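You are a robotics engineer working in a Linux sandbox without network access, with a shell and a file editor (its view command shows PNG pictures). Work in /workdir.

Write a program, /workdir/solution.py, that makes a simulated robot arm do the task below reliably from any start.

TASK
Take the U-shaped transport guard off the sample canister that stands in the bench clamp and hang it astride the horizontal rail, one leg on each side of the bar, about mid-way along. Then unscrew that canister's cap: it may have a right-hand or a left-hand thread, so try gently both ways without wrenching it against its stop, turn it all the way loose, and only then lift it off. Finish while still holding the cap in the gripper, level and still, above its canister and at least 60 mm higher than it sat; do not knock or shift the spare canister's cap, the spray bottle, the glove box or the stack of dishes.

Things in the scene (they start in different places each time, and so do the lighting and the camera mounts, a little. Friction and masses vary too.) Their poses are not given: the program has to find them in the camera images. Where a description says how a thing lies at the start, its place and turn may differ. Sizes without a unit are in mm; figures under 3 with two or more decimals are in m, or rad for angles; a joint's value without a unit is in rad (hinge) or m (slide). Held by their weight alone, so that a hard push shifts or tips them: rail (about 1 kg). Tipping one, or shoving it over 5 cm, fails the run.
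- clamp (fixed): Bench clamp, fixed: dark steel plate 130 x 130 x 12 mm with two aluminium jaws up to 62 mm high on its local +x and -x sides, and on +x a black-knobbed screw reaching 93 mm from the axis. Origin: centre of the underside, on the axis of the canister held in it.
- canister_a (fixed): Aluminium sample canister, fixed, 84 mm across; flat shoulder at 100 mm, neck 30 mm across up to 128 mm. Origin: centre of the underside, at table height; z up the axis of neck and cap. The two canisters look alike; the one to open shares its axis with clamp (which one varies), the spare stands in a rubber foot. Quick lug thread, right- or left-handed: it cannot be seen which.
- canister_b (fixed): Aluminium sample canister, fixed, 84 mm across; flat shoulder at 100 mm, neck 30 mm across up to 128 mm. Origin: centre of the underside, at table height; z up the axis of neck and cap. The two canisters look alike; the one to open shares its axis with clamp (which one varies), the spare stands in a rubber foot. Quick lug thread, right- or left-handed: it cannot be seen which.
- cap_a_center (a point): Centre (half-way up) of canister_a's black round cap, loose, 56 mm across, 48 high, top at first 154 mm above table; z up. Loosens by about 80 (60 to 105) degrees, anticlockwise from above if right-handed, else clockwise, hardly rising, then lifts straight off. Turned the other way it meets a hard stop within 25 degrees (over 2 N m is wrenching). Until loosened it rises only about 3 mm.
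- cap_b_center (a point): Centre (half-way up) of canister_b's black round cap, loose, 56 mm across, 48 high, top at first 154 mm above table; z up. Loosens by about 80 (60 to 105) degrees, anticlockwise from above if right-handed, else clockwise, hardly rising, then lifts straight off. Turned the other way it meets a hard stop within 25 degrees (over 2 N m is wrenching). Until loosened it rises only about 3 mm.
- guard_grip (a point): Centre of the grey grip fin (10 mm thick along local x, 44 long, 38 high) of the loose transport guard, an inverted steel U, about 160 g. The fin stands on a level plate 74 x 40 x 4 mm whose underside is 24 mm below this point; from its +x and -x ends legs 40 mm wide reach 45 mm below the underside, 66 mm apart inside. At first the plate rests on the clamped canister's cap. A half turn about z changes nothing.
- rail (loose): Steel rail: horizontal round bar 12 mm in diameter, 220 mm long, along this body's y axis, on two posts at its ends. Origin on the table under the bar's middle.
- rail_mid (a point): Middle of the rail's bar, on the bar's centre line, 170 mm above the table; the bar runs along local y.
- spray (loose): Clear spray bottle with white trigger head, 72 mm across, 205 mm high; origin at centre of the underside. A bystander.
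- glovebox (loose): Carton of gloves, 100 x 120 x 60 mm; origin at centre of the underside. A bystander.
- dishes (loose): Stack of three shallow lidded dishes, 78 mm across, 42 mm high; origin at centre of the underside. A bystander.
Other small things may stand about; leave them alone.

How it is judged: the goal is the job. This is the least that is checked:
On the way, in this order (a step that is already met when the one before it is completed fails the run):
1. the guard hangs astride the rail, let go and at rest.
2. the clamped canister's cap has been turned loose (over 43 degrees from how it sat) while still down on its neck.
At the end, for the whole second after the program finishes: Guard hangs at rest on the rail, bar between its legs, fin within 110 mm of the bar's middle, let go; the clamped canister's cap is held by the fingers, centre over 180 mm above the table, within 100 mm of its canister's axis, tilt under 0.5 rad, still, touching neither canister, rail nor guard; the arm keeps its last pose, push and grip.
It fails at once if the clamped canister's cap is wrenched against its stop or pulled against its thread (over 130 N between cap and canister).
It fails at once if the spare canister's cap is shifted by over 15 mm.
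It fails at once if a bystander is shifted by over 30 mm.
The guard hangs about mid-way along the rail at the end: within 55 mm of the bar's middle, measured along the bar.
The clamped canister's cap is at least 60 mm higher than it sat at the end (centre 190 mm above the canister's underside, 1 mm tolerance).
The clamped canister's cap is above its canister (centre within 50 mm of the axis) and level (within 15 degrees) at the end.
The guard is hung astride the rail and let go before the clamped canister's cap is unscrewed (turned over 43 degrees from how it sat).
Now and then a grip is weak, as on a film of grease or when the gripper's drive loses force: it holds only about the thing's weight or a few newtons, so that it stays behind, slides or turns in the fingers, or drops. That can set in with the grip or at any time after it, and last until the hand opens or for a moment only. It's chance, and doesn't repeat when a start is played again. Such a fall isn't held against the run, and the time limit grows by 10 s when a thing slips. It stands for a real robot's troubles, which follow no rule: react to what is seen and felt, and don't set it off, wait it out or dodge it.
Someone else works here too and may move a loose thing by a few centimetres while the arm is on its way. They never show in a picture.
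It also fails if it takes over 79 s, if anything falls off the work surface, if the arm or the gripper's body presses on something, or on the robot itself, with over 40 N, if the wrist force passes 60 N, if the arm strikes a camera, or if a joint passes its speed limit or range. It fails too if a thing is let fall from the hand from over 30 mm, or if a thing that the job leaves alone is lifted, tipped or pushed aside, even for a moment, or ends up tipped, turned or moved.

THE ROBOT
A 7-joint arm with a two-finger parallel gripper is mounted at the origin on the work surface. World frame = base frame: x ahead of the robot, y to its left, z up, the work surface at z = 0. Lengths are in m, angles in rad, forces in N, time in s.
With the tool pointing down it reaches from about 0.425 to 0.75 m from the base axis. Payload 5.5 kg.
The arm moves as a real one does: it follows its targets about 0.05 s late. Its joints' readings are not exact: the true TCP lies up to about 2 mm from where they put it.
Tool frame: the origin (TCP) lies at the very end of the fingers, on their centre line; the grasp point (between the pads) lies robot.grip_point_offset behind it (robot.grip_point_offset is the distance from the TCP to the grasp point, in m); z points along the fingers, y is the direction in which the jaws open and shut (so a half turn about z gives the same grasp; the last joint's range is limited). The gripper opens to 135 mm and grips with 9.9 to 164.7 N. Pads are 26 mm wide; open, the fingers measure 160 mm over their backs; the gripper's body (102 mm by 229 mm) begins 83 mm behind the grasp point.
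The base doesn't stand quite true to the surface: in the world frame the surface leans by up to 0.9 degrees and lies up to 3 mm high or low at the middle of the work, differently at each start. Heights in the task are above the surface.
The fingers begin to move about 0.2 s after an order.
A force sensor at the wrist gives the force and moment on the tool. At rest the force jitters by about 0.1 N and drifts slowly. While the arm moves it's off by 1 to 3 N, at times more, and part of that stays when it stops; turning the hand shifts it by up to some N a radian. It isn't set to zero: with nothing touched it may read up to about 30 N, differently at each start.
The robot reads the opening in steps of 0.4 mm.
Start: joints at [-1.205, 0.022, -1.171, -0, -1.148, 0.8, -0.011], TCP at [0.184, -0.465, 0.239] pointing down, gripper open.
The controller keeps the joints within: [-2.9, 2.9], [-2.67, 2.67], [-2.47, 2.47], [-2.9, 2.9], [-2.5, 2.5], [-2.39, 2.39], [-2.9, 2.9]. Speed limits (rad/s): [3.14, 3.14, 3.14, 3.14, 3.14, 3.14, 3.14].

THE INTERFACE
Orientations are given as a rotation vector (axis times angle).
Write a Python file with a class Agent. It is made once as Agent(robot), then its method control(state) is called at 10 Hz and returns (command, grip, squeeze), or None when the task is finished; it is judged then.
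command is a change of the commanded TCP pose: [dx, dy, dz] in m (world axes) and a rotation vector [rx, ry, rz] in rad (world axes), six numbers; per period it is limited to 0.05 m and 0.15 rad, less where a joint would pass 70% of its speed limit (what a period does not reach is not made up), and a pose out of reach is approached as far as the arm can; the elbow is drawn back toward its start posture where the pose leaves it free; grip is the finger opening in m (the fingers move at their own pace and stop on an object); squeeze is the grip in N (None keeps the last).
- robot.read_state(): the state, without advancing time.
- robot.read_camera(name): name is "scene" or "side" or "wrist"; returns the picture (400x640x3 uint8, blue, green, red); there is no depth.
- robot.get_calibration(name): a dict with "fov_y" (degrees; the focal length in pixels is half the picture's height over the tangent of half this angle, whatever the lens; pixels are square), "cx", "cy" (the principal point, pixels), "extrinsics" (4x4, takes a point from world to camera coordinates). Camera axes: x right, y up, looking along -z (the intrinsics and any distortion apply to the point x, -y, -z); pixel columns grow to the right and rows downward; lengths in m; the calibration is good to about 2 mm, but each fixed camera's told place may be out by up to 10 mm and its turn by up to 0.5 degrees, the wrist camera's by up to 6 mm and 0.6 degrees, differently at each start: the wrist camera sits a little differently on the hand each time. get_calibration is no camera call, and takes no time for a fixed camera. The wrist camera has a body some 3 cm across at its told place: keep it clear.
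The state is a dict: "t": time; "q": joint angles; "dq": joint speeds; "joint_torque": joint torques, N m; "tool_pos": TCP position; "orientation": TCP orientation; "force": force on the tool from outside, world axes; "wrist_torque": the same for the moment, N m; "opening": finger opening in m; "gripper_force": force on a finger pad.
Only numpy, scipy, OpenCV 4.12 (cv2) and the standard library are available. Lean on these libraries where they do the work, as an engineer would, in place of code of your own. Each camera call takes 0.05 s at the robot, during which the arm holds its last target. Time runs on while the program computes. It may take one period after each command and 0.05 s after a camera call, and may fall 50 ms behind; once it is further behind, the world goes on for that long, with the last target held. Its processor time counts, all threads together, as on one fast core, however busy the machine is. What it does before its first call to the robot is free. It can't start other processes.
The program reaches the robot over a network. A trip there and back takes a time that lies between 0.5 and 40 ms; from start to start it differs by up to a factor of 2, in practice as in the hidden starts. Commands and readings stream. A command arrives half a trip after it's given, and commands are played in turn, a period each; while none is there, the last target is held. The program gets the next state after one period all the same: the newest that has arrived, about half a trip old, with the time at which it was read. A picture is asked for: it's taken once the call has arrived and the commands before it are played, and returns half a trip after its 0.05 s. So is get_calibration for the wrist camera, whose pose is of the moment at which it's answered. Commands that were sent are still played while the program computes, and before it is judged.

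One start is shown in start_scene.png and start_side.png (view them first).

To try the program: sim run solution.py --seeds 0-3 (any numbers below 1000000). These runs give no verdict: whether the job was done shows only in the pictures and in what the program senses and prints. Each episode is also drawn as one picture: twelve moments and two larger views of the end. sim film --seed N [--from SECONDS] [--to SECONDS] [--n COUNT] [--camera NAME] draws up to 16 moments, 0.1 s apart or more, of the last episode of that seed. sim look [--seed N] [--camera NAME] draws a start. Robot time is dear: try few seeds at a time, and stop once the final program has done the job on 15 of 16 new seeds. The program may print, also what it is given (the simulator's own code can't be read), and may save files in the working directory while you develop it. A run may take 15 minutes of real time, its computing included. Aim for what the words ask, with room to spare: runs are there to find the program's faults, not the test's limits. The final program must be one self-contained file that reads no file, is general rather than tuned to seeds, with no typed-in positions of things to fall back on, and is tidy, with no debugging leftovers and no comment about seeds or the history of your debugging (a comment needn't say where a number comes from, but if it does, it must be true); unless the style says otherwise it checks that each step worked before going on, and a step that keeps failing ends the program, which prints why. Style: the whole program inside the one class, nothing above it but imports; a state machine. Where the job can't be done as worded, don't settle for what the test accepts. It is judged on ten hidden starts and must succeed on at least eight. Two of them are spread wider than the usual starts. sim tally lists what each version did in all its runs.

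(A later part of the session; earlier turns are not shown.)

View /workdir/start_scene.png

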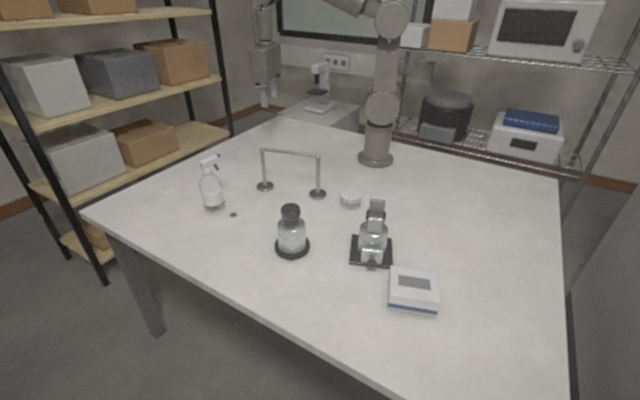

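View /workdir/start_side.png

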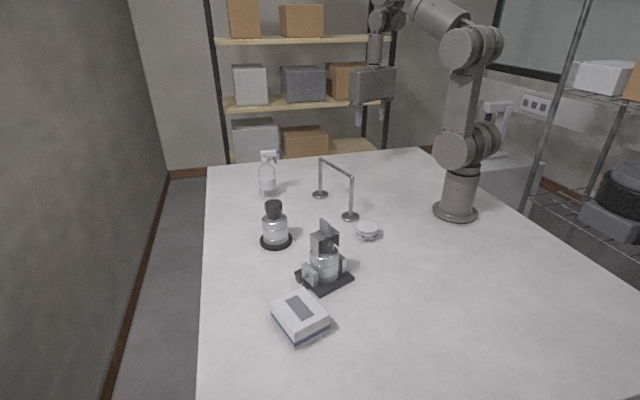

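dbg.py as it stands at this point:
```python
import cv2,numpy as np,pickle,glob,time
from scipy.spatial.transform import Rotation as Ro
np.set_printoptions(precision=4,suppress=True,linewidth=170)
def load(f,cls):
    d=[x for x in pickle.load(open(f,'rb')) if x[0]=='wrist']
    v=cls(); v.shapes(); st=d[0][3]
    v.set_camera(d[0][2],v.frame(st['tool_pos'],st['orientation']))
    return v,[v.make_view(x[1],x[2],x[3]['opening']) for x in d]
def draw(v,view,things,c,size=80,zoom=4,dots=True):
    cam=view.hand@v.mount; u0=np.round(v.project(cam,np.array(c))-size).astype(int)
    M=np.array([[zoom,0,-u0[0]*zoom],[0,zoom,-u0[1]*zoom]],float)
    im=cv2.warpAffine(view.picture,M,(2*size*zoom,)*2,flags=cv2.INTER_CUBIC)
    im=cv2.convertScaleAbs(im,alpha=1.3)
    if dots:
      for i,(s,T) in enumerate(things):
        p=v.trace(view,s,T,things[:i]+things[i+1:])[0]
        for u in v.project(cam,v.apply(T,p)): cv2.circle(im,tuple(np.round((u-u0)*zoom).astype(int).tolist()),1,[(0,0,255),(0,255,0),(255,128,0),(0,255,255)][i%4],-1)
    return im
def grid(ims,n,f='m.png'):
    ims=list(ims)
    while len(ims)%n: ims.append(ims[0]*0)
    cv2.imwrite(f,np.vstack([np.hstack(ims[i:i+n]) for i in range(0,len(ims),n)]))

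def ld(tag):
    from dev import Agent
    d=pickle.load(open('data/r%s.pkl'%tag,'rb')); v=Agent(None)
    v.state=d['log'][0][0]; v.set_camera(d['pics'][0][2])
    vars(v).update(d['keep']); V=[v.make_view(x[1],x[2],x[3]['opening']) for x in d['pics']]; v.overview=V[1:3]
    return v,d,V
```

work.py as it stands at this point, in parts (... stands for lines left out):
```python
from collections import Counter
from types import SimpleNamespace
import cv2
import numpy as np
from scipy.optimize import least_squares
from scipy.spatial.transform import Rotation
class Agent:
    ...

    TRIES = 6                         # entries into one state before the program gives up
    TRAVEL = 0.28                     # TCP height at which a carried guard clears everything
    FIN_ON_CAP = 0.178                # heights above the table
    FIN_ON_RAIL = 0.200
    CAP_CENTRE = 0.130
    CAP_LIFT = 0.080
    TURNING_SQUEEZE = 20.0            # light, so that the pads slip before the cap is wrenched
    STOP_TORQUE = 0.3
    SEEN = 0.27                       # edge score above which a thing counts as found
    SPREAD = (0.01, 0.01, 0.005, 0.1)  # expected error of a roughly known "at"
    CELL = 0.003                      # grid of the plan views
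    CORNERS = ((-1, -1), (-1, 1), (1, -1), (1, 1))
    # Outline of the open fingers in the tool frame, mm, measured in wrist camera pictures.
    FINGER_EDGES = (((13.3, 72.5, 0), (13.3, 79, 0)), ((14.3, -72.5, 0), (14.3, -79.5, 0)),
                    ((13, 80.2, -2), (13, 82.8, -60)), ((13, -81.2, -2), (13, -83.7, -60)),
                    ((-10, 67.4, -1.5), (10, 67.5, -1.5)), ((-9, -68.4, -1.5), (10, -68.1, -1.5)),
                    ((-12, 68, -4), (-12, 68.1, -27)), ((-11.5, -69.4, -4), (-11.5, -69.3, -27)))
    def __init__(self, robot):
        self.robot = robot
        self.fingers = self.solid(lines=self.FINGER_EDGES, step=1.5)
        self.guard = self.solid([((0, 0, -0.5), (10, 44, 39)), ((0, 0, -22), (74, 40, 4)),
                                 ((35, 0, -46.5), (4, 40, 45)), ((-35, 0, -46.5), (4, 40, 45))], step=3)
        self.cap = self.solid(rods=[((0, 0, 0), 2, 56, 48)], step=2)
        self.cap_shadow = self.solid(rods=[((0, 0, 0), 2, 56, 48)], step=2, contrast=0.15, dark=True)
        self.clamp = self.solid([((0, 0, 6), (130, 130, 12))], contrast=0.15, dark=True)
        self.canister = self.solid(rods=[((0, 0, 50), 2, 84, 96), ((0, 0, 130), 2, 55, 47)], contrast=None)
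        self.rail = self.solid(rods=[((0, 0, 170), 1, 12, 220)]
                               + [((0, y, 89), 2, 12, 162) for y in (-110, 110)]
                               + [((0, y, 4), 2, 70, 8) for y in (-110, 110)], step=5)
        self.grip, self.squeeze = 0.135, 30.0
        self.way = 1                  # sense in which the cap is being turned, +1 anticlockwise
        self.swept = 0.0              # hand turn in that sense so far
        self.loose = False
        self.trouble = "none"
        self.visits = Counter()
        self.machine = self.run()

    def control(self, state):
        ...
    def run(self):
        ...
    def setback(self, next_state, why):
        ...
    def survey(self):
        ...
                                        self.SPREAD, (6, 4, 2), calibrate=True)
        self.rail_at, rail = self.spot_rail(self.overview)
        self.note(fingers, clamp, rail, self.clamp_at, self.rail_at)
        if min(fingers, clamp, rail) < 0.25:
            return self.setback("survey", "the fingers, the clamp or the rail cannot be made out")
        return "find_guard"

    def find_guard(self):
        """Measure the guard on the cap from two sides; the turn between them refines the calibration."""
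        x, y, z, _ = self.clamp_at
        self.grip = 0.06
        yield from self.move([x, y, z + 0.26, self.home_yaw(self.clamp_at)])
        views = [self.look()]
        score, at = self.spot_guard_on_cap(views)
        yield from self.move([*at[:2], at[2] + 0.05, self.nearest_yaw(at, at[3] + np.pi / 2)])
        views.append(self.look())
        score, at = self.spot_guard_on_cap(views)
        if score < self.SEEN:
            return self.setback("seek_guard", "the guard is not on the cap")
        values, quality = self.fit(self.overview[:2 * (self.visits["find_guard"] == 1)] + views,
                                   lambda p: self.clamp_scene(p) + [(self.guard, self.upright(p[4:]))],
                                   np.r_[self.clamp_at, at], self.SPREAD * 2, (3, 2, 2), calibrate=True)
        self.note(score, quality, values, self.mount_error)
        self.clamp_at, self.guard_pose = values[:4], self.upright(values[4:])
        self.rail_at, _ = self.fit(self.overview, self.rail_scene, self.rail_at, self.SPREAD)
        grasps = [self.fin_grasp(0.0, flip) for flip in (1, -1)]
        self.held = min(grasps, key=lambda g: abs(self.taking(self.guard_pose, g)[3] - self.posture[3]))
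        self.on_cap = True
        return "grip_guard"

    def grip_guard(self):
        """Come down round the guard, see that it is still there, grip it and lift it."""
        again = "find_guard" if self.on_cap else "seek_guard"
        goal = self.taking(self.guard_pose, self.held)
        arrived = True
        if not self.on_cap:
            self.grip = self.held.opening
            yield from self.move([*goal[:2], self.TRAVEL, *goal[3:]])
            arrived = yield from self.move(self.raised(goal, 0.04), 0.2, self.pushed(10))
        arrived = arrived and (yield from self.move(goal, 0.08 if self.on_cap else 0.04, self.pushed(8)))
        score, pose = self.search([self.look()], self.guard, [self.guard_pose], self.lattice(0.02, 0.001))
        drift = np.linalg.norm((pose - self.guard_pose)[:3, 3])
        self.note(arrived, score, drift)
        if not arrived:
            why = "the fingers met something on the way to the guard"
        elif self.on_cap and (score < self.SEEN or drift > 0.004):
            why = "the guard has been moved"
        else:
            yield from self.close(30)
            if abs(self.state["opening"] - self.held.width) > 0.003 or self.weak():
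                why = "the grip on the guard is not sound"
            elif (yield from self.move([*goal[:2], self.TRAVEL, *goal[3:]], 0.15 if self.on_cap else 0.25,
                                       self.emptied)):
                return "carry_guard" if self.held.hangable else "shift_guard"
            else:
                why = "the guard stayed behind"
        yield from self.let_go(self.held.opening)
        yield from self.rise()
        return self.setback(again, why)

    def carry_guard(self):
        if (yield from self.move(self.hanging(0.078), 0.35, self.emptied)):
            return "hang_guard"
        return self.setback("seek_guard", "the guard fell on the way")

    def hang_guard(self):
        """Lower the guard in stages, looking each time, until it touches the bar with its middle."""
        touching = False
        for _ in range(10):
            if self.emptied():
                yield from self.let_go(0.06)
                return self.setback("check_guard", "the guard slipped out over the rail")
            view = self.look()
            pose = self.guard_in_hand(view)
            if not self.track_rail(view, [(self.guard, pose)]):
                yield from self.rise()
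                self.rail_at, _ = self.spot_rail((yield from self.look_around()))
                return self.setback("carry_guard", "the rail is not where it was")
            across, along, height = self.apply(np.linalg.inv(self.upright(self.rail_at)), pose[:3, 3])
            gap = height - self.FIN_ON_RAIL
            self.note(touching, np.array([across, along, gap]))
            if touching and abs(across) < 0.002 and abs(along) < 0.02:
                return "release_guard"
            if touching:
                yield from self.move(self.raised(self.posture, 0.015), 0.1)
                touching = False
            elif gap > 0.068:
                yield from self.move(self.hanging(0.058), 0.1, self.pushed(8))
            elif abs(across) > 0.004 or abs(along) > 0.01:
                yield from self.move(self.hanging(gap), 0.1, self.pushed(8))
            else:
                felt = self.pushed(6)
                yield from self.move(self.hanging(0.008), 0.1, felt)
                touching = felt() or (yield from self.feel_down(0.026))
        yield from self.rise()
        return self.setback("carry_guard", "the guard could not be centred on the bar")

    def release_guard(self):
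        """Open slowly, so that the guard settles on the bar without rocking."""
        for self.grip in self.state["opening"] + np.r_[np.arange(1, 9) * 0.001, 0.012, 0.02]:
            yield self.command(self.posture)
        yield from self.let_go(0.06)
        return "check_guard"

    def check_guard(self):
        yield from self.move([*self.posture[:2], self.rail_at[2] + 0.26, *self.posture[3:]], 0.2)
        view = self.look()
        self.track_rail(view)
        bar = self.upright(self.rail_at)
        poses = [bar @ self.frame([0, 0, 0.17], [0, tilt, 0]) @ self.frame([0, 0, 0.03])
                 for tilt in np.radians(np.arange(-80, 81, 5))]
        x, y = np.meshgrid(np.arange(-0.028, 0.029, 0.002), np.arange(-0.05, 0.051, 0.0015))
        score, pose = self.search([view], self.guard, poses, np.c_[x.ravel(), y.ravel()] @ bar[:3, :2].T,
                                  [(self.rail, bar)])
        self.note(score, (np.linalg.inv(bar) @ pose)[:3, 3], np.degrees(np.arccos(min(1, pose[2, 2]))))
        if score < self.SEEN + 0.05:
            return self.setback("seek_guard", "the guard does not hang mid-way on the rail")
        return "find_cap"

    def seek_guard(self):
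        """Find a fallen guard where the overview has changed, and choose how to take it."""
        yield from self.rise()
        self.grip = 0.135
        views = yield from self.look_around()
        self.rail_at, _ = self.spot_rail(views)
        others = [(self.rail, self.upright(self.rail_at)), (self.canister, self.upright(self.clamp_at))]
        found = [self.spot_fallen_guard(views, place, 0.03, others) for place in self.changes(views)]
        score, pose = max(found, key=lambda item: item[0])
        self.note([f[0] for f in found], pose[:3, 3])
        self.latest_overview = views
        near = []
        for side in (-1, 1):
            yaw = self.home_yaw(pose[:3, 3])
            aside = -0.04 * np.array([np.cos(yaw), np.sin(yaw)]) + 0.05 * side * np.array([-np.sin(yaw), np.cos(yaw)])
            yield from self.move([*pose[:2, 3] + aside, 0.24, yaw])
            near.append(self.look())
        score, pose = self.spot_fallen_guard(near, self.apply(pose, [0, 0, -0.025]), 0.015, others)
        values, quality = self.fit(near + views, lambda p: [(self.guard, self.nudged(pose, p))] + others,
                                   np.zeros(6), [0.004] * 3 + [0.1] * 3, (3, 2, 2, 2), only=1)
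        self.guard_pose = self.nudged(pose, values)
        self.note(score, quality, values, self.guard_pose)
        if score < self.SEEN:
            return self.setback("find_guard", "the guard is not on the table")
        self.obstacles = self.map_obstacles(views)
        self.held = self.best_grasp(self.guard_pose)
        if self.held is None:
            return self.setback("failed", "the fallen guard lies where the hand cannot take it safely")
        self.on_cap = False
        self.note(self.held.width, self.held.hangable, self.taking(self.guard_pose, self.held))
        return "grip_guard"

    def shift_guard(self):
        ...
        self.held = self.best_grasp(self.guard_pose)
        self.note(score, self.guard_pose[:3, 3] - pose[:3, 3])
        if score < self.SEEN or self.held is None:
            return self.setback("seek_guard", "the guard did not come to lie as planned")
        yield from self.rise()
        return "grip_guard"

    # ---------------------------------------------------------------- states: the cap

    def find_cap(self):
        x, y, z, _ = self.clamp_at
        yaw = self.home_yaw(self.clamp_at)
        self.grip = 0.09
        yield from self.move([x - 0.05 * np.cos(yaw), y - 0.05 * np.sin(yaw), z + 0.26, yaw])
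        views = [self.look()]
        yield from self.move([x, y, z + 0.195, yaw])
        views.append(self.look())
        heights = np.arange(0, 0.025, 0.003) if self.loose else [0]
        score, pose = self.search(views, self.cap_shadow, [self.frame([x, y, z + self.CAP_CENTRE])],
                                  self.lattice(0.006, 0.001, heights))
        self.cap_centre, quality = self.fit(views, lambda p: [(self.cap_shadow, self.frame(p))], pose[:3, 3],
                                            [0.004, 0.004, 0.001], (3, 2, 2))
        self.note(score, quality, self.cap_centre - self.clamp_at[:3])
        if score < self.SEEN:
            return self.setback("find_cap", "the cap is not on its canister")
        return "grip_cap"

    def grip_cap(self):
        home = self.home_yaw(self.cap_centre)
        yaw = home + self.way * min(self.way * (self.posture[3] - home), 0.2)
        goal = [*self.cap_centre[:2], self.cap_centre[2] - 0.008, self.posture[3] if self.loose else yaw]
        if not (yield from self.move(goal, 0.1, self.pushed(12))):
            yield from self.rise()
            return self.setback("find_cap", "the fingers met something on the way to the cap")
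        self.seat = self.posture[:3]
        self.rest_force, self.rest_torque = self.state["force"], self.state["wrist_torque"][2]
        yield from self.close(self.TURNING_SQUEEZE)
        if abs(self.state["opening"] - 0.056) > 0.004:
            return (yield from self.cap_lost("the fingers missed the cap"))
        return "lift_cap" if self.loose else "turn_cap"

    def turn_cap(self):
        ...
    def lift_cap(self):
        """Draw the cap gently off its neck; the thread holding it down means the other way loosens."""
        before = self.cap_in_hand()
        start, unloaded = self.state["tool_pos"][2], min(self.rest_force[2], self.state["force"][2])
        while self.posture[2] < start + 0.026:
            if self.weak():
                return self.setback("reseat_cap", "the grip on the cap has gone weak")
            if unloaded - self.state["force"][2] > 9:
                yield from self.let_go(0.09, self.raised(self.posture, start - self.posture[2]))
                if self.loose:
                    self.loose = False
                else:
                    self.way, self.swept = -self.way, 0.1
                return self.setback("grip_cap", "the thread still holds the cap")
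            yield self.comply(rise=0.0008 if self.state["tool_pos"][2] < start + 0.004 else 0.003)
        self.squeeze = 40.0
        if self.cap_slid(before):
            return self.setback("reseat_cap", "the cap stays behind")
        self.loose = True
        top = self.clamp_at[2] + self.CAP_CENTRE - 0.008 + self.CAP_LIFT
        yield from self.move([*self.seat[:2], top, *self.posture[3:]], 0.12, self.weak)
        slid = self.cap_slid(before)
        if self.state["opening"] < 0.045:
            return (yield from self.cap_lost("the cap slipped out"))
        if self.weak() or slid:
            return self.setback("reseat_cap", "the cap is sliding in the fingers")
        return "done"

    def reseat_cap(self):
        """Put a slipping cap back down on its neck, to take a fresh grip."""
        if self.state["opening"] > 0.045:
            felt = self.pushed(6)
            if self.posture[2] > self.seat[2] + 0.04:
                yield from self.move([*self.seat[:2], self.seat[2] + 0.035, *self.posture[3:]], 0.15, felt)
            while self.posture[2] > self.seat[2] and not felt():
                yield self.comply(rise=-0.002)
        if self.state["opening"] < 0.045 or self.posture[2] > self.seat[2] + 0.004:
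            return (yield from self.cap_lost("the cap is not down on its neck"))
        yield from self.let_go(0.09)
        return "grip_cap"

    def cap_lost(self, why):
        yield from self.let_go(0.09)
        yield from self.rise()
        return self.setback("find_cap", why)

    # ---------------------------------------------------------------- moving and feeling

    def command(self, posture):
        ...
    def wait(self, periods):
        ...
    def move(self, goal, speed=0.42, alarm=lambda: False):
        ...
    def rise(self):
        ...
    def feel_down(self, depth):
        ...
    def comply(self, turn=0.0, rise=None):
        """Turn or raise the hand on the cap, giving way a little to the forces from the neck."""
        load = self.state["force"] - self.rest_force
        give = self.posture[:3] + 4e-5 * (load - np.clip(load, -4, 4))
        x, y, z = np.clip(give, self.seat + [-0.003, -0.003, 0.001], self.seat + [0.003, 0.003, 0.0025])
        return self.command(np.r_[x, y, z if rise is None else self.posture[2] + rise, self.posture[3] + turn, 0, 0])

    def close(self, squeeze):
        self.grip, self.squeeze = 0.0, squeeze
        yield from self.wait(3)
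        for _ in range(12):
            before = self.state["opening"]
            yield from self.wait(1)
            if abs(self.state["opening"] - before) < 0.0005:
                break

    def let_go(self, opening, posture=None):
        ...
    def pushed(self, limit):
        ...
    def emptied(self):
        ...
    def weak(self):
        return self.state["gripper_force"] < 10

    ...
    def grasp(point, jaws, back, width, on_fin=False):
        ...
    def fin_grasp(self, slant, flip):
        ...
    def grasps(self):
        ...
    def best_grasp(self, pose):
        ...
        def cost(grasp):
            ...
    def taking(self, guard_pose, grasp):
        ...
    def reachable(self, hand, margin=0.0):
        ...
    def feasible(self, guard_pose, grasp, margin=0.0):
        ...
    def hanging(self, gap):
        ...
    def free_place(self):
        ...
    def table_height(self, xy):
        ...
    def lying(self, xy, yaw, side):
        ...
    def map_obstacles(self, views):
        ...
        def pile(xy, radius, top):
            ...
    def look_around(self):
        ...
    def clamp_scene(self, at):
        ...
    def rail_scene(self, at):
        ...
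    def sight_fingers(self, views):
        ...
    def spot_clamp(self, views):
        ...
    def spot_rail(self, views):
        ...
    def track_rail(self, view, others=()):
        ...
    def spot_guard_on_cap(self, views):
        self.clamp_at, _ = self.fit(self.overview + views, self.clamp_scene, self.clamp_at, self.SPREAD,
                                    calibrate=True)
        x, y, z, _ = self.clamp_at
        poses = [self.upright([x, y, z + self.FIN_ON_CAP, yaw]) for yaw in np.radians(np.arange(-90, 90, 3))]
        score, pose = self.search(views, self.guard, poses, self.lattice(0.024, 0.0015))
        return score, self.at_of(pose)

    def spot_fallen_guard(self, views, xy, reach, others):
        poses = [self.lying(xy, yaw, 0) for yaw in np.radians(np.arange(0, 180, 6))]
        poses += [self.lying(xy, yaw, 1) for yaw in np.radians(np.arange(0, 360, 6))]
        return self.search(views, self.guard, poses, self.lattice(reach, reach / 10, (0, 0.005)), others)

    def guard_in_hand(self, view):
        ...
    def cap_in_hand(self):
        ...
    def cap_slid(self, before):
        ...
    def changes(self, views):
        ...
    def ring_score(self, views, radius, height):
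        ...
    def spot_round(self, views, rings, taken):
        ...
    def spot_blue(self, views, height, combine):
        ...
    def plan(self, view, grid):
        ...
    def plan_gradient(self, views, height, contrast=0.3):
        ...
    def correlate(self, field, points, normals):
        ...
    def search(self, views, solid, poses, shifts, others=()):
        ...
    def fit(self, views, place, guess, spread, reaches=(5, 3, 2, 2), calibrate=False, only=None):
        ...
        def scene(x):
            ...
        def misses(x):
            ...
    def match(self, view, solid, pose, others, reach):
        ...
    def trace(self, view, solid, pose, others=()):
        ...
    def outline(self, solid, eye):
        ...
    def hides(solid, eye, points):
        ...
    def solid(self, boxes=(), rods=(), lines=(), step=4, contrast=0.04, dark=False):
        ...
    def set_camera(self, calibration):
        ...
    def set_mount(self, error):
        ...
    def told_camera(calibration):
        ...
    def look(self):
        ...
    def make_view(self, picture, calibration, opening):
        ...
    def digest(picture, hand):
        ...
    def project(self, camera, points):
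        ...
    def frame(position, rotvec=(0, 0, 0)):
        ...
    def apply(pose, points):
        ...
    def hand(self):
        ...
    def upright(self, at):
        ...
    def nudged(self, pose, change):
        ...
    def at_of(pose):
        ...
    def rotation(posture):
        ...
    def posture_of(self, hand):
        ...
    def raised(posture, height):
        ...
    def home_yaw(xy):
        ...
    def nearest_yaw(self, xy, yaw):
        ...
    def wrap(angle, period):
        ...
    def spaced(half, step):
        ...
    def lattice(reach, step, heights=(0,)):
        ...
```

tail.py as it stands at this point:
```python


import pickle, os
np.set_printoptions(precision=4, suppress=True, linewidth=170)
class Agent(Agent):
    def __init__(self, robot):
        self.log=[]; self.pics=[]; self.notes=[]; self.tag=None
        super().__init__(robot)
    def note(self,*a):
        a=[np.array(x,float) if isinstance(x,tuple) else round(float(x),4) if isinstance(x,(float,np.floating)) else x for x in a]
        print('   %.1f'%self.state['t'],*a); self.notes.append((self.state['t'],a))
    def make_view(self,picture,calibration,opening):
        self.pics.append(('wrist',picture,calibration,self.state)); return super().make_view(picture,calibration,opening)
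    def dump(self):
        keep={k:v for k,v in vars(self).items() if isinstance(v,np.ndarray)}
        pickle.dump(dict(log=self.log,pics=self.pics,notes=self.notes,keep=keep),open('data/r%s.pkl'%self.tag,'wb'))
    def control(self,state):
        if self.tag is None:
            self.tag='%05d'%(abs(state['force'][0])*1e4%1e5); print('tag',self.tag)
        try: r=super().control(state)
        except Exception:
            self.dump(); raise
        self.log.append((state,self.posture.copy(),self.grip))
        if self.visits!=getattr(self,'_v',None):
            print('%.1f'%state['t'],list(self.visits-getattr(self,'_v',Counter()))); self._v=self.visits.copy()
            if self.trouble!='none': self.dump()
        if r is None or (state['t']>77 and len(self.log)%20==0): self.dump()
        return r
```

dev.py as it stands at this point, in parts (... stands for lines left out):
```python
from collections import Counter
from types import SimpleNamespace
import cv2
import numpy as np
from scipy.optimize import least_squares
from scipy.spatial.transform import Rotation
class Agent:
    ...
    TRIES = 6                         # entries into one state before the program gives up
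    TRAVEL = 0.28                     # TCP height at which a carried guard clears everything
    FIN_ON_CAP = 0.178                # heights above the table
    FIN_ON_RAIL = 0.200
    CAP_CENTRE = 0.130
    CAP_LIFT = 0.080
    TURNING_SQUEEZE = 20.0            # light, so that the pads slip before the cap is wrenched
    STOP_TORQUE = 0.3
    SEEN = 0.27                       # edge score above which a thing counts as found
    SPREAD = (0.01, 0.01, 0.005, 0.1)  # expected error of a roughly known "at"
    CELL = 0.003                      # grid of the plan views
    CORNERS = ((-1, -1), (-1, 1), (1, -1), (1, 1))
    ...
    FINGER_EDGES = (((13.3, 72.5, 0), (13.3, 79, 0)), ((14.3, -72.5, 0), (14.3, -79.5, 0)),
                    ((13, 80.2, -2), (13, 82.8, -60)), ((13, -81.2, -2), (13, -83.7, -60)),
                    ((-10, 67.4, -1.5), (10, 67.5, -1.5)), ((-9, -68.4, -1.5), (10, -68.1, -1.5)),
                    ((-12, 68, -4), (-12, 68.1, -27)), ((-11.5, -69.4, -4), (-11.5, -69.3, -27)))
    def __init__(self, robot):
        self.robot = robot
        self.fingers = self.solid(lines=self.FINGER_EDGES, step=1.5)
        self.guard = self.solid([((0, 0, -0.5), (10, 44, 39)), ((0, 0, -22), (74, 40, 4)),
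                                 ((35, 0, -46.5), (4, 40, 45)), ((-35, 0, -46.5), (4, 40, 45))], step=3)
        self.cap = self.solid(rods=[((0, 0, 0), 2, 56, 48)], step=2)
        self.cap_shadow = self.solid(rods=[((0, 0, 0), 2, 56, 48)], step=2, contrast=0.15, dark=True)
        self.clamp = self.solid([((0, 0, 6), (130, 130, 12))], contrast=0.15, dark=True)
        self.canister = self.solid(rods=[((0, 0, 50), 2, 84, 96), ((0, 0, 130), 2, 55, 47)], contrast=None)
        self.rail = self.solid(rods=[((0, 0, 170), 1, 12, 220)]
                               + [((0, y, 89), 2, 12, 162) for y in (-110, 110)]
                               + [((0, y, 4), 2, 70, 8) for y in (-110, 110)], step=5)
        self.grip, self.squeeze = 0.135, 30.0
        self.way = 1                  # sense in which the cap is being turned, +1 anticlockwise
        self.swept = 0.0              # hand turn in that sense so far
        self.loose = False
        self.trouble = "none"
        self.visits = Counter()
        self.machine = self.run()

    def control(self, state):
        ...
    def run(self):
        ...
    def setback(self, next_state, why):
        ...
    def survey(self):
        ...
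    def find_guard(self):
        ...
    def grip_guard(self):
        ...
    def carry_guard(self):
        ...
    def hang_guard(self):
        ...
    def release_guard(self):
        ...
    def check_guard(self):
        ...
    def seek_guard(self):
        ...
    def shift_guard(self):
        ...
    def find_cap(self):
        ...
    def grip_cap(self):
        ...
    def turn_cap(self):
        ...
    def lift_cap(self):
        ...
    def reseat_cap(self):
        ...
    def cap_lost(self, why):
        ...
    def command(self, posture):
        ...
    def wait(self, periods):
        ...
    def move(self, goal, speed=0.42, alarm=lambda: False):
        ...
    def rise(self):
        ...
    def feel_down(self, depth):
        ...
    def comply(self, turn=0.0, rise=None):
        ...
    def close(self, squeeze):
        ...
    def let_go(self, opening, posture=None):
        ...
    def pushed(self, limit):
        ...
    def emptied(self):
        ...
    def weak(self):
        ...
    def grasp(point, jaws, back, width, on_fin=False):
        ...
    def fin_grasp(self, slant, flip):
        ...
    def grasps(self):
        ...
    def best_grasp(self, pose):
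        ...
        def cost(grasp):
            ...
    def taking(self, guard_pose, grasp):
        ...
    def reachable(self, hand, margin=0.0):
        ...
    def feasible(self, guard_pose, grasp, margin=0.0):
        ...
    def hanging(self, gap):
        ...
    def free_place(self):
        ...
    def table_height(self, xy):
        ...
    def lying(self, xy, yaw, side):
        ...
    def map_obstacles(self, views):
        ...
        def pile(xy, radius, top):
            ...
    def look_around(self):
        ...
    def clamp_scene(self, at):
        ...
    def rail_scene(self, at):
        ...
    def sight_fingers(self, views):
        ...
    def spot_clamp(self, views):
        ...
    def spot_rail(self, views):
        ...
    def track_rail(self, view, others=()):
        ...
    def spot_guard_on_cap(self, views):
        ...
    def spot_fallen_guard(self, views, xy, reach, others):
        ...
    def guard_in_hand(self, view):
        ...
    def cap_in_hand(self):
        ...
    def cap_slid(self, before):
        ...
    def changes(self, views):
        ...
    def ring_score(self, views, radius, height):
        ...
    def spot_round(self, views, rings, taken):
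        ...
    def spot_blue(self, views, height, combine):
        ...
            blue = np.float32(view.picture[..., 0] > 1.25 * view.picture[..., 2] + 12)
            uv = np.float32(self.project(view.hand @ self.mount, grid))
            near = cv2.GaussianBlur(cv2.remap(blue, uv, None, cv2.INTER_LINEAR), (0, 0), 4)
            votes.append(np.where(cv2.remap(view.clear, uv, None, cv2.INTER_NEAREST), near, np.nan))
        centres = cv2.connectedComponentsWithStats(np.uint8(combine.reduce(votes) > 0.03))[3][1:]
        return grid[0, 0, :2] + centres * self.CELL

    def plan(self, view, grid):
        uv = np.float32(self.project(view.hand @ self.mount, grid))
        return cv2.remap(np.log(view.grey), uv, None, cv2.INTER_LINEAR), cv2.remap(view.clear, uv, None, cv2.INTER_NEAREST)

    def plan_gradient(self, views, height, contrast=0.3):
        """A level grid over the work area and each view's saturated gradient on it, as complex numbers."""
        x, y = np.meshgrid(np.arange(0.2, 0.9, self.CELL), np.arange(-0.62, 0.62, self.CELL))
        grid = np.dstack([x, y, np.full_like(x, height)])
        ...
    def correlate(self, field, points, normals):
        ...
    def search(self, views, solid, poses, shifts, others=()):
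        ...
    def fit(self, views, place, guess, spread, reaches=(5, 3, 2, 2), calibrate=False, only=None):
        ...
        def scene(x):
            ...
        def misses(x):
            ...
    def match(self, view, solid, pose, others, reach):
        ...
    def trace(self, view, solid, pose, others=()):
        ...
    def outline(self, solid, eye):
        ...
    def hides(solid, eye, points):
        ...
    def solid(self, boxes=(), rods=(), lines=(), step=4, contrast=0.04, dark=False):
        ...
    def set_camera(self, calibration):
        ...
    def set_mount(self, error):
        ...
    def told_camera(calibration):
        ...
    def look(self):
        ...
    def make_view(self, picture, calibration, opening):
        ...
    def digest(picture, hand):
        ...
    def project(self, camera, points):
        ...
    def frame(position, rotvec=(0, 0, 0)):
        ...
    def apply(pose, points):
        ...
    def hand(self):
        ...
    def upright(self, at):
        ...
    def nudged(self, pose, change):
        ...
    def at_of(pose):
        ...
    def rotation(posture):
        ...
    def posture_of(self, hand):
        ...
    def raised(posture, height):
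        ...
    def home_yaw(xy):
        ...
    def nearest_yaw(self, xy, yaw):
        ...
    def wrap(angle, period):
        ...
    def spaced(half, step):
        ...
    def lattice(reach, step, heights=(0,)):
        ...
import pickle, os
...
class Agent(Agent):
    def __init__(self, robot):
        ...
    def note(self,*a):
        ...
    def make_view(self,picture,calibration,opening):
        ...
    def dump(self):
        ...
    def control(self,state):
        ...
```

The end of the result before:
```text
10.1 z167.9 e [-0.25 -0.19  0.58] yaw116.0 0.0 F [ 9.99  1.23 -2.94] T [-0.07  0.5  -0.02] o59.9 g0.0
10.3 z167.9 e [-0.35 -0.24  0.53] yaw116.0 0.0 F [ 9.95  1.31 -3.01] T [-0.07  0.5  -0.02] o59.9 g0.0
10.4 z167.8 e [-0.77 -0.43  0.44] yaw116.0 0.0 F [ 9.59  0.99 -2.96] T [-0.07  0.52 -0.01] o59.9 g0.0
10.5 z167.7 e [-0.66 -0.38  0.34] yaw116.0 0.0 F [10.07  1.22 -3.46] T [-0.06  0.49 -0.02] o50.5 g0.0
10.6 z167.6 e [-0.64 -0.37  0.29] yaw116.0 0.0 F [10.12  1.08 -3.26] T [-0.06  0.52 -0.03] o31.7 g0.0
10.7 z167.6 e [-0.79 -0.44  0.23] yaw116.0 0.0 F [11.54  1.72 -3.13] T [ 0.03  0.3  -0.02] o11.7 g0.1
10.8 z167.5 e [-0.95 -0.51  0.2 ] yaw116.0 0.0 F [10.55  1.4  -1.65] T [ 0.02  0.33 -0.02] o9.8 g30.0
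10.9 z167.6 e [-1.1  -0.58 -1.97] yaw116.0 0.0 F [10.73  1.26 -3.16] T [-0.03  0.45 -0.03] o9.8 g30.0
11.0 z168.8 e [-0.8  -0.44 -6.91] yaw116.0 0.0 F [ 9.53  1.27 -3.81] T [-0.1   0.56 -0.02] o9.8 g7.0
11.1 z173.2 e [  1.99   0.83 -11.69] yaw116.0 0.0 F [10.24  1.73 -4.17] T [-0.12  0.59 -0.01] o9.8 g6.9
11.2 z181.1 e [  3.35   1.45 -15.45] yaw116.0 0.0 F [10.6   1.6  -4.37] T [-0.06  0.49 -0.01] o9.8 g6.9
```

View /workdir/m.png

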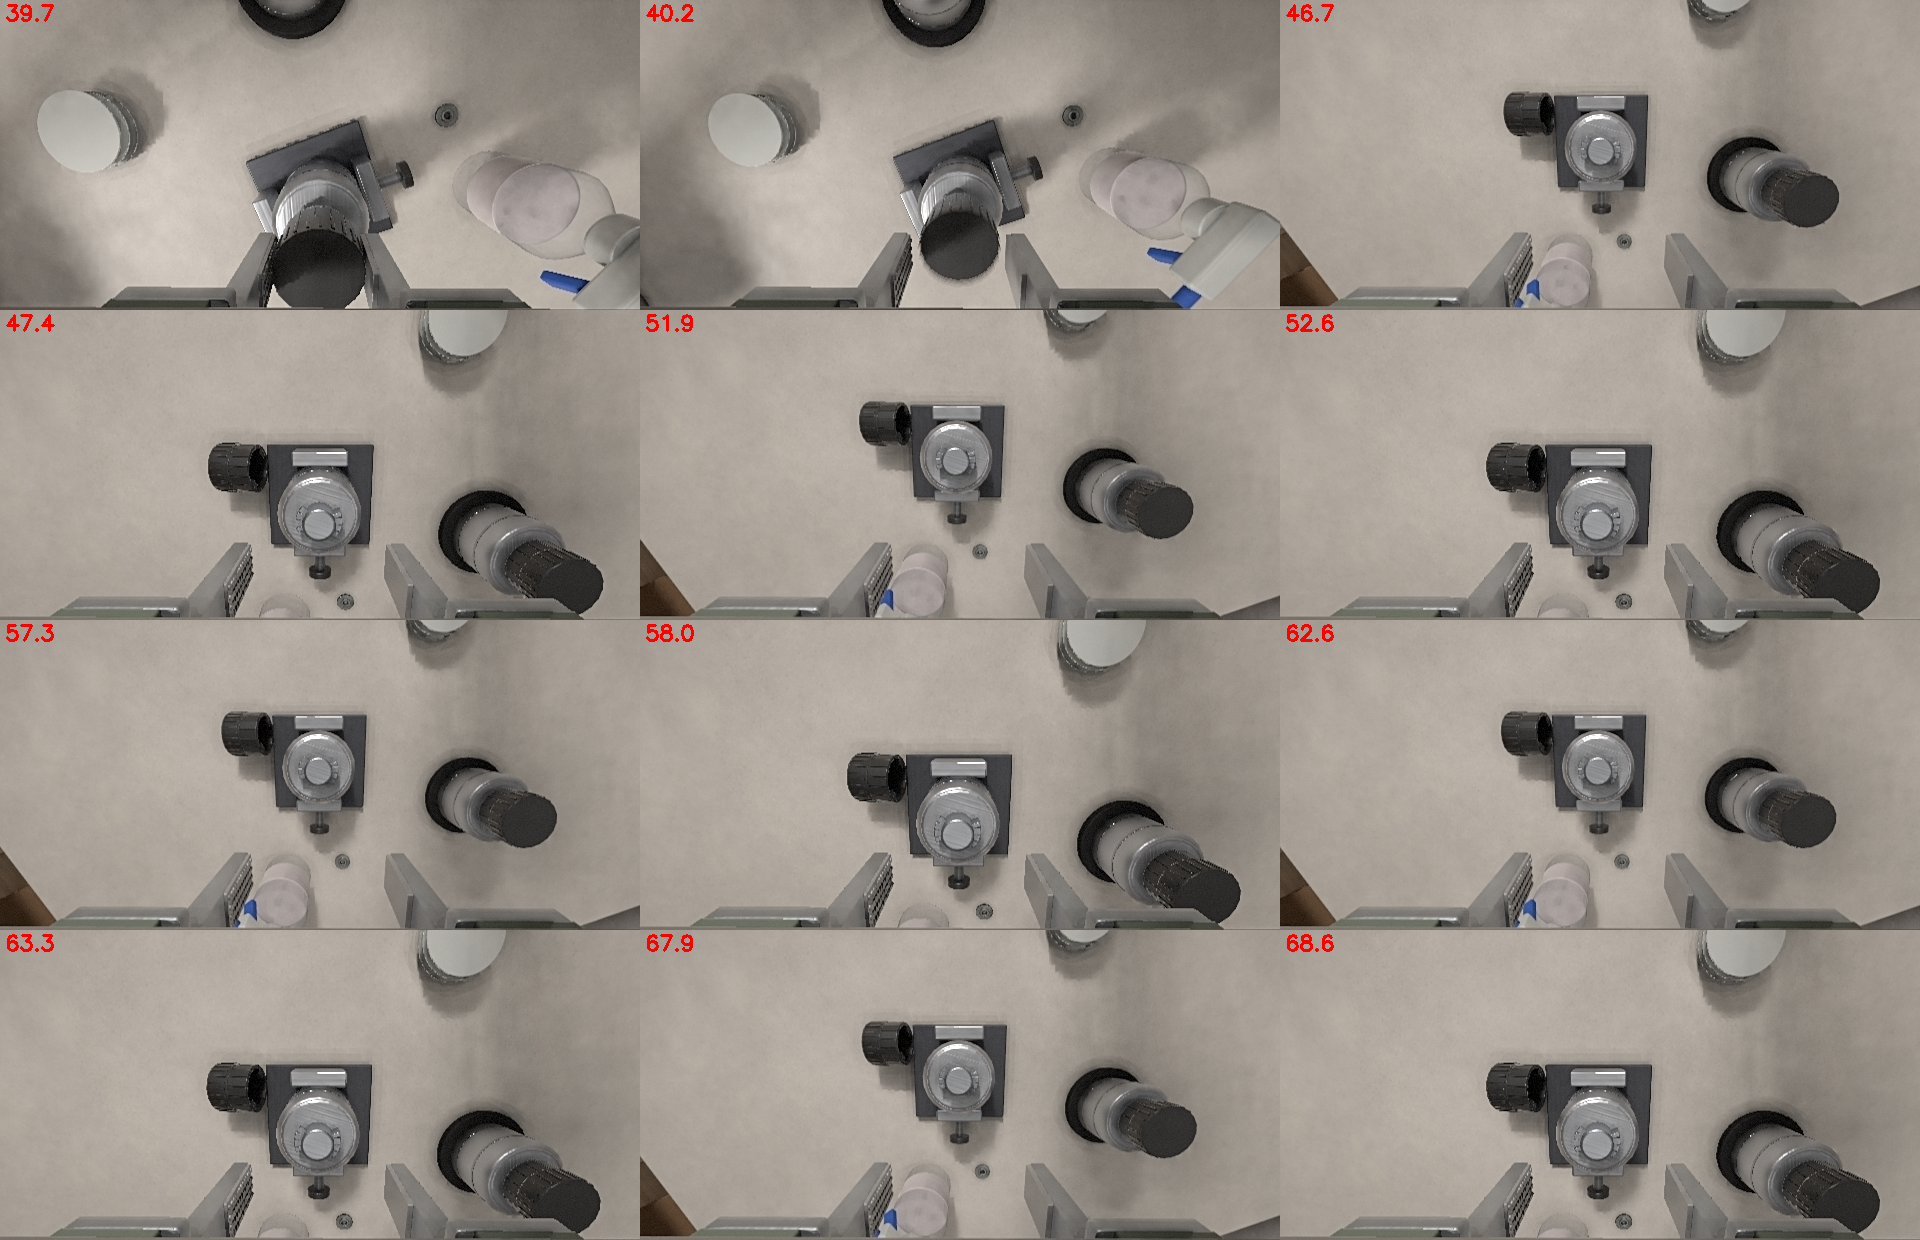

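```bash
cd /workdir; python3 - <<'E'
import re
s=open('work.py').read()
def rep(a,b):
    global s
    assert s.count(a)==1,(a,s.count(a)); s=s.replace(a,b)
def between(a,b,new):
    global s
    i=s.index(a); j=s.index(b); s=s[:i]+new+s[j:]
s=re.sub(r"\n *self\.note\(.*","",s)
rep("    TURNING_SQUEEZE = 20.0            # light, so that the pads slip before the cap is wrenched\n",
    "    SQUEEZE = 20.0                    # light, so that the pads slip before anything is wrenched or pressed\n    HOLDING_SQUEEZE = 40.0            # once the cap is off its neck\n")
rep("0.135, 30.0","0.135, self.SQUEEZE")
rep("""    def close(self, squeeze):
        self.grip, self.squeeze = 0.0, squeeze""","""    def close(self):
        self.grip, self.squeeze = 0.0, self.SQUEEZE""")
rep("self.close(self.TURNING_SQUEEZE)","self.close()")
rep("self.squeeze = 40.0","self.squeeze = self.HOLDING_SQUEEZE")
rep('self.state["gripper_force"] < 10','self.state["gripper_force"] < 0.7 * self.SQUEEZE')
rep("""        self.loose = False
        self.trouble""","""        self.loose = False            # whether the cap has been seen to come up with the hand
        self.trouble""")
between("    def find_guard","    def carry_guard",'''    def find_guard(self):
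        """Measure the guard on the cap from two sides; the turn between them refines the calibration."""
        x, y, z, _ = self.clamp_at
        self.grip = 0.06
        yield from self.move([x, y, z + 0.26, self.home_yaw(self.clamp_at)])
        views = [self.look()]
        _, at = self.spot_guard_on_cap(views)
        yield from self.move([*at[:2], at[2] + 0.05, self.nearest_yaw(at, at[3] + np.pi / 2)])
        views.append(self.look())
        score, at = self.spot_guard_on_cap(views)
        if score < self.SEEN:
            return self.guard_missing("find_guard", "the guard is not on the cap")
        if self.visits["grip_guard"] == 0:
            views += self.overview
        values, _ = self.fit(views, lambda p: self.clamp_scene(p) + [(self.guard, self.upright(p[4:]))],
                             np.r_[self.clamp_at, at], self.SPREAD * 2, (3, 2, 2), calibrate=True)
        self.clamp_at = values[:4]
        self.rail_at, _ = self.fit(self.overview, self.rail_scene, self.rail_at, self.SPREAD)
        return self.take_by_fin("find_guard", self.upright(values[4:]))

    def grip_guard(self):
        """Come down round the guard, see that it is still there, grip it and lift it."""
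        on_table = self.found_by == "seek_guard"
        goal = self.taking(self.guard_pose, self.held)
        above = [*goal[:2], self.TRAVEL, *goal[3:]]
        arrived = True
        if on_table:
            self.grip = self.held.opening
            yield from self.move(above)
            arrived = yield from self.move(self.raised(goal, 0.04), 0.2, self.pushed(10))
        if not (arrived and (yield from self.move(goal, 0.04 if on_table else 0.08, self.pushed(8)))):
            why = "the fingers met something on the way to the guard"
        elif not on_table and self.guard_moved():
            why = "the guard has been moved"
        else:
            yield from self.close()
            if self.weak() or abs(self.state["opening"] - self.held.width) > 0.003:
                why = "the grip on the guard is not sound"
            elif (yield from self.move(above, 0.25 if on_table else 0.15, self.weak)):
                return "carry_guard" if self.held.hangable else "shift_guard"
            else:
                why = "the grip gave way as the guard was lifted"
                if not self.emptied():
                    felt = self.pushed(6)
                    yield from self.move(goal, 0.1, lambda: felt() or self.emptied())
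        yield from self.let_go(self.held.opening)
        yield from self.rise()
        return self.setback(self.found_by, why)

''')
between("    def check_guard","    def seek_guard",'''    def check_guard(self):
        """See that the guard hangs on the bar; take it again if it is far from the middle."""
        x, y, z, yaw = self.rail_at
        self.grip = 0.06
        yield from self.move([*self.posture[:2], z + 0.26, *self.posture[3:]], 0.2)
        if np.hypot(*self.posture[:2] - [x, y]) > 0.03 or abs(self.posture[4]) > 0.1:
            yield from self.move([x, y, z + 0.26, self.nearest_yaw(self.rail_at, yaw + np.pi / 2)])
        view = self.look()
        self.track_rail(view)
        score, pose = self.spot_guard_on_rail(view)
        if score < self.SEEN:
            return self.guard_missing("check_guard", "the guard is not on the rail")
        along = self.apply(np.linalg.inv(self.upright(self.rail_at)), pose[:3, 3])[1]
        tilt = np.degrees(np.arccos(min(pose[2, 2], 1)))
        print(f"{self.state['t']:.1f} s: the guard hangs {1e3 * abs(along):.0f} mm from the middle, "
              f"tilted {tilt:.0f} degrees")
        if abs(along) < 0.045:
            return "find_cap"
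        if tilt > 20:
            return self.setback("failed", "the guard hangs off the middle, too crooked to be taken again")
        return self.take_by_fin("check_guard", pose)

''')
rep("""        values, quality = self.fit(near + views""","""        if score < self.SEEN:
            return self.guard_missing("seek_guard", "the guard is not on the table")
        values, _ = self.fit(near + views""")
rep("""                                   np.zeros(6), [0.004]""","""                             np.zeros(6), [0.004]""")
rep("""        if score < self.SEEN:
            return self.setback("find_guard", "the guard is not on the table")
""","")
rep("self.on_cap = False",'self.found_by = "seek_guard"')
rep("""        score, pose = max(found, key=lambda item: item[0])
        self.latest_overview = views
        near = []
        for side in (-1, 1):
            yaw = self.home_yaw(pose[:3, 3])
            aside = -0.04 * np.array([np.cos(yaw), np.sin(yaw)]) + 0.05 * side * np.array([-np.sin(yaw), np.cos(yaw)])
            yield from self.move([*pose[:2, 3] + aside, 0.24, yaw])
""","""        _, pose = max(found, key=lambda item: item[0])
        self.latest_overview = views
        yaw, near = self.home_yaw(pose[:3, 3]), []
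        for aside in (-0.05, 0.05):
            yield from self.move([*self.apply(self.upright([*pose[:2, 3], 0.25, yaw]), [-0.04, aside, 0]), yaw])
""")
rep("""    # ---------------------------------------------------------------- states: the cap
""","""    def take_by_fin(self, found_by, pose):
        self.found_by, self.guard_pose = found_by, pose
        self.held = min((self.fin_grasp(0.0, flip) for flip in (1, -1)),
                        key=lambda grasp: abs(self.taking(pose, grasp)[3] - self.posture[3]))
        return "grip_guard"

    def guard_missing(self, searched, why):
        others = [name for name in ("seek_guard", "check_guard", "find_guard") if name != searched]
        return self.setback(min(others, key=lambda name: self.visits[name]), why)

    # ---------------------------------------------------------------- states: the cap
""")
rep("""        self.cap_centre, quality = self.fit(views, lambda p: [(self.cap_shadow, self.frame(p))], pose[:3, 3],
                                            [0.004, 0.004, 0.001], (3, 2, 2))
        if score < self.SEEN:
""","""        self.cap_centre, quality = self.fit(views, lambda p: [(self.cap_shadow, self.frame(p))], pose[:3, 3],
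                                            [0.004, 0.004, 0.001], (3, 2, 2))
        if score < self.SEEN or quality < 0.15:
""")
s=s.replace("cap_shadow","cap_silhouette")
between("    def reseat_cap","    def cap_lost",'''    def reseat_cap(self):
        """Put a slipping cap back down on its neck, to take a fresh grip."""
        self.squeeze = self.SQUEEZE
        yield from self.wait(2)
        felt = self.pushed(10)

        def stopped():
            return felt() or self.state["opening"] < 0.05

        if stopped() or not (yield from self.move([*self.seat, *self.posture[3:]], 0.06, stopped)):
            return (yield from self.cap_lost("the cap could not be put right down"))
        yield from self.let_go(0.09)
        return "grip_cap"

''')
rep("""        slid = self.cap_slid(before)
        if self.state["opening"] < 0.045:
            return (yield from self.cap_lost("the cap slipped out"))
        if self.weak() or slid:
""","""        slid = self.cap_slid(before)
        yield from self.wait(1)
        if slid or self.weak():
""")
rep("""    def spot_fallen_guard""","""    def spot_guard_on_rail(self, view):
        bar = self.upright(self.rail_at)
        poses = [bar @ self.frame([0, 0, 0.17], [0, tilt, 0]) @ self.frame([0, 0, 0.03])
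                 for tilt in np.radians(np.arange(-80, 81, 5))]
        x, y = np.meshgrid(np.arange(-0.028, 0.029, 0.002), np.arange(-0.09, 0.091, 0.0015))
        return self.search([view], self.guard, poses, np.c_[x.ravel(), y.ravel()] @ bar[:3, :2].T, [(self.rail, bar)])

    def guard_moved(self):
        score, pose = self.search([self.look()], self.guard, [self.guard_pose], self.lattice(0.02, 0.001))
        return score < self.SEEN or np.linalg.norm((pose - self.guard_pose)[:3, 3]) > 0.004

    def spot_fallen_guard""")
rep("""        touching = False
        for _ in range(10):""","""        touching = False
        for _ in range(10):""")
open('solution.py','w').write(s)
E
cat > tail.py <<'E'


import pickle, sys
np.set_printoptions(precision=4, suppress=True, linewidth=170)
class Agent(Agent):
    def __init__(self, robot):
        self.log=[]; self.pics=[]; self.tag=None; self.sc=[]
        super().__init__(robot)
    def search(self,*a,**k):
        r=super().search(*a,**k); self.sc.append('%s=%.2f'%(sys._getframe(1).f_code.co_name[-8:],r[0])); return r
    def make_view(self,picture,calibration,opening):
        self.pics.append(('wrist',picture,calibration,self.state)); return super().make_view(picture,calibration,opening)
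    def dump(self):
        keep={k:v for k,v in vars(self).items() if isinstance(v,np.ndarray)}
        pickle.dump(dict(log=self.log,pics=self.pics,keep=keep),open('data/r%s.pkl'%self.tag,'wb'))
    def control(self,state):
        if self.tag is None:
            self.tag='%05d'%(abs(state['force'][0])*1e4%1e5); print('tag',self.tag)
        r=super().control(state)
        self.log.append((state,self.posture.copy(),self.grip))
        if self.visits!=getattr(self,'_v',None):
            self._v=self.visits.copy()
            if self.trouble!='none': self.dump()
        if r is None: self.dump(); print(' '.join(self.sc))
        return r
E
cat solution.py tail.py > dev.py
cat > t10.py <<'E'
from dbg import *
for tag in '26983 60549 34095 21411 00350 43092 33750 86163 39818'.split():
    v,d,V=ld(tag); R=v.upright(v.rail_at); out=[]
    for w,x in zip(V,d['pics']):
        if np.linalg.norm(w.hand[:2,3]-v.rail_at[:2])<.22 and x[3]['opening']>.04 and w.hand[2,3]>.23:
            s,p=v.spot_guard_on_rail(w); out.append('%.0fs z%.2f: %.2f y%.0f t%.0f |'%(x[3]['t'],w.hand[2,3],s,1e3*(np.linalg.inv(R)@p)[1,3],np.degrees(np.arccos(min(1,p[2,2])))))
    print(tag,*out)
E
OMP_NUM_THREADS=1 python3 t10.py; python3 -m pyflakes solution.py; awk 'length>120' solution.py
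```

```text
26983 2s z0.43: 0.28 y86 t0 | 14s z0.43: 0.28 y-79 t5 | 20s z0.24: 0.33 y35 t75 | 54s z0.26: 0.45 y-7 t0 |
60549 2s z0.43: 0.30 y48 t5 | 14s z0.43: 0.29 y45 t5 | 19s z0.24: 0.38 y12 t70 | 20s z0.24: 0.34 y-33 t70 | 55s z0.26: 0.57 y0 t0 |
34095 4s z0.43: 0.27 y-33 t5 | 17s z0.43: 0.25 y33 t5 | 55s z0.26: 0.52 y-7 t0 |
21411 4s z0.43: 0.28 y57 t10 | 17s z0.43: 0.30 y57 t10 | 38s z0.26: 0.63 y2 t0 |
00350 2s z0.43: 0.35 y90 t0 | 29s z0.26: 0.54 y-3 t0 |
43092 4s z0.43: 0.33 y-63 t30 | 24s z0.26: 0.46 y2 t5 |
33750 4s z0.43: 0.30 y-22 t10 | 20s z0.27: 0.44 y-9 t0 |
86163 4s z0.43: 0.25 y-63 t5 | 22s z0.26: 0.40 y2 t0 |
39818 4s z0.43: 0.26 y66 t15 | 18s z0.43: 0.28 y69 t5 | 21s z0.24: 0.30 y-52 t5 | 35s z0.26: 0.47 y0 t0 |
        return self.upright([*xy[:2], height, yaw]) @ self.frame([0, 0, 0], [side * np.pi / 2, 0, 0]) @ self.frame([0, 0, 0.025])
        return cv2.remap(np.log(view.grey), uv, None, cv2.INTER_LINEAR), cv2.remap(view.clear, uv, None, cv2.INTER_NEAREST)
                edges += 3 * [(self.own_view, -1, *self.match(self.own_view, self.fingers, np.eye(4), (), min(reach, 3)))]
```

```bash
cd /workdir; python3 - <<'E'
s=open('solution.py').read()
def rep(a,b):
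    global s
    assert s.count(a)==1,(a,s.count(a)); s=s.replace(a,b)
rep("""        self.cap = self.solid(""","""        self.plate_ends = self.solid(lines=[((8 * i, 20 * j, -20), (36 * i, 20 * j, -20)) for i, j in self.CORNERS],
                                     step=2)
        self.cap = self.solid(""")
rep("""        return self.search([view], self.guard, poses, np.c_[x.ravel(), y.ravel()] @ bar[:3, :2].T, [(self.rail, bar)])
""","""        _, pose = self.search([view], self.guard, poses, np.c_[x.ravel(), y.ravel()] @ bar[:3, :2].T,
                              [(self.rail, bar)])
        # The bar's own edges can pass for the guard's long ones, so only those across the bar are proof.
        score, _ = self.search([view], self.plate_ends, [pose], self.lattice(0.001, 0.0005), [(self.guard, pose)])
        return score, pose
""")
rep("""        return self.upright([*xy[:2], height, yaw]) @ self.frame([0, 0, 0], [side * np.pi / 2, 0, 0]) @ self.frame([0, 0, 0.025])
""","""        middle = self.upright([*xy[:2], height, yaw]) @ self.frame([0, 0, 0], [side * np.pi / 2, 0, 0])
        return middle @ self.frame([0, 0, 0.025])
""")
rep("""        return cv2.remap(np.log(view.grey), uv, None, cv2.INTER_LINEAR), cv2.remap(view.clear, uv, None, cv2.INTER_NEAREST)
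""","""        return (cv2.remap(np.log(view.grey), uv, None, cv2.INTER_LINEAR),
                cv2.remap(view.clear, uv, None, cv2.INTER_NEAREST))
""")
rep("""    def plan(self, view, grid):
""","""    def plan(self, view, grid):
        \"\"\"A view's log brightness on a grid, and which cells it sees.\"\"\"
""")
rep("""                edges += 3 * [(self.own_view, -1, *self.match(self.own_view, self.fingers, np.eye(4), (), min(reach, 3)))]
""","""                own = self.match(self.own_view, self.fingers, np.eye(4), (), min(reach, 3))
                edges += 3 * [(self.own_view, -1, *own)]
""")
open('solution.py','w').write(s)
E
cat solution.py tail.py > dev.py; sed -i "s/'26983 /'10778 03103 36785 92915 16583 39115 21798 02155 26983 /" t10.py; OMP_NUM_THREADS=1 python3 t10.py
```

```text
10778 4s z0.43: 0.10 y39 t10 | 21s z0.25: 0.68 y3 t0 | 21s z0.25: 0.73 y3 t0 |
03103 2s z0.43: 0.10 y45 t5 | 21s z0.24: 0.55 y-7 t0 | 22s z0.24: 0.60 y-7 t0 |
36785 2s z0.43: 0.24 y74 t25 | 20s z0.24: 0.68 y-1 t0 | 20s z0.24: 0.62 y-1 t0 |
92915 2s z0.43: 0.28 y83 t5 | 18s z0.25: 0.75 y-3 t0 | 18s z0.25: 0.75 y-3 t0 |
16583 4s z0.43: -0.04 y30 t10 | 21s z0.26: 0.62 y-3 t0 |
39115 2s z0.43: 0.21 y-54 t5 | 19s z0.26: 0.77 y-1 t0 |
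21798 4s z0.43: 0.13 y17 t65 | 21s z0.25: 0.82 y-1 t0 | 21s z0.25: 0.84 y-1 t0 |
02155 2s z0.43: 0.07 y-48 t25 | 22s z0.25: 0.68 y-2 t5 | 22s z0.25: 0.71 y0 t0 |
26983 2s z0.43: -0.06 y86 t0 | 14s z0.43: 0.12 y-79 t5 | 20s z0.24: 0.59 y35 t75 | 54s z0.26: 0.70 y-7 t0 |
60549 2s z0.43: 0.09 y48 t5 | 14s z0.43: 0.09 y45 t5 | 19s z0.24: 0.63 y12 t70 | 20s z0.24: 0.43 y-33 t70 | 55s z0.26: 0.77 y0 t0 |
34095 4s z0.43: -0.05 y-33 t5 | 17s z0.43: -0.04 y33 t5 | 55s z0.26: 0.84 y-7 t0 |
21411 4s z0.43: 0.07 y57 t10 | 17s z0.43: 0.11 y57 t10 | 38s z0.26: 0.61 y2 t0 |
00350 2s z0.43: 0.13 y90 t0 | 29s z0.26: 0.65 y-3 t0 |
43092 4s z0.43: -0.09 y-63 t30 | 24s z0.26: 0.67 y2 t5 |
33750 4s z0.43: 0.03 y-22 t10 | 20s z0.27: 0.66 y-9 t0 |
86163 4s z0.43: 0.11 y-63 t5 | 22s z0.26: 0.58 y2 t0 |
39818 4s z0.43: -0.01 y66 t15 | 18s z0.43: -0.04 y69 t5 | 21s z0.24: 0.07 y-52 t5 | 35s z0.26: 0.41 y0 t0 |
```

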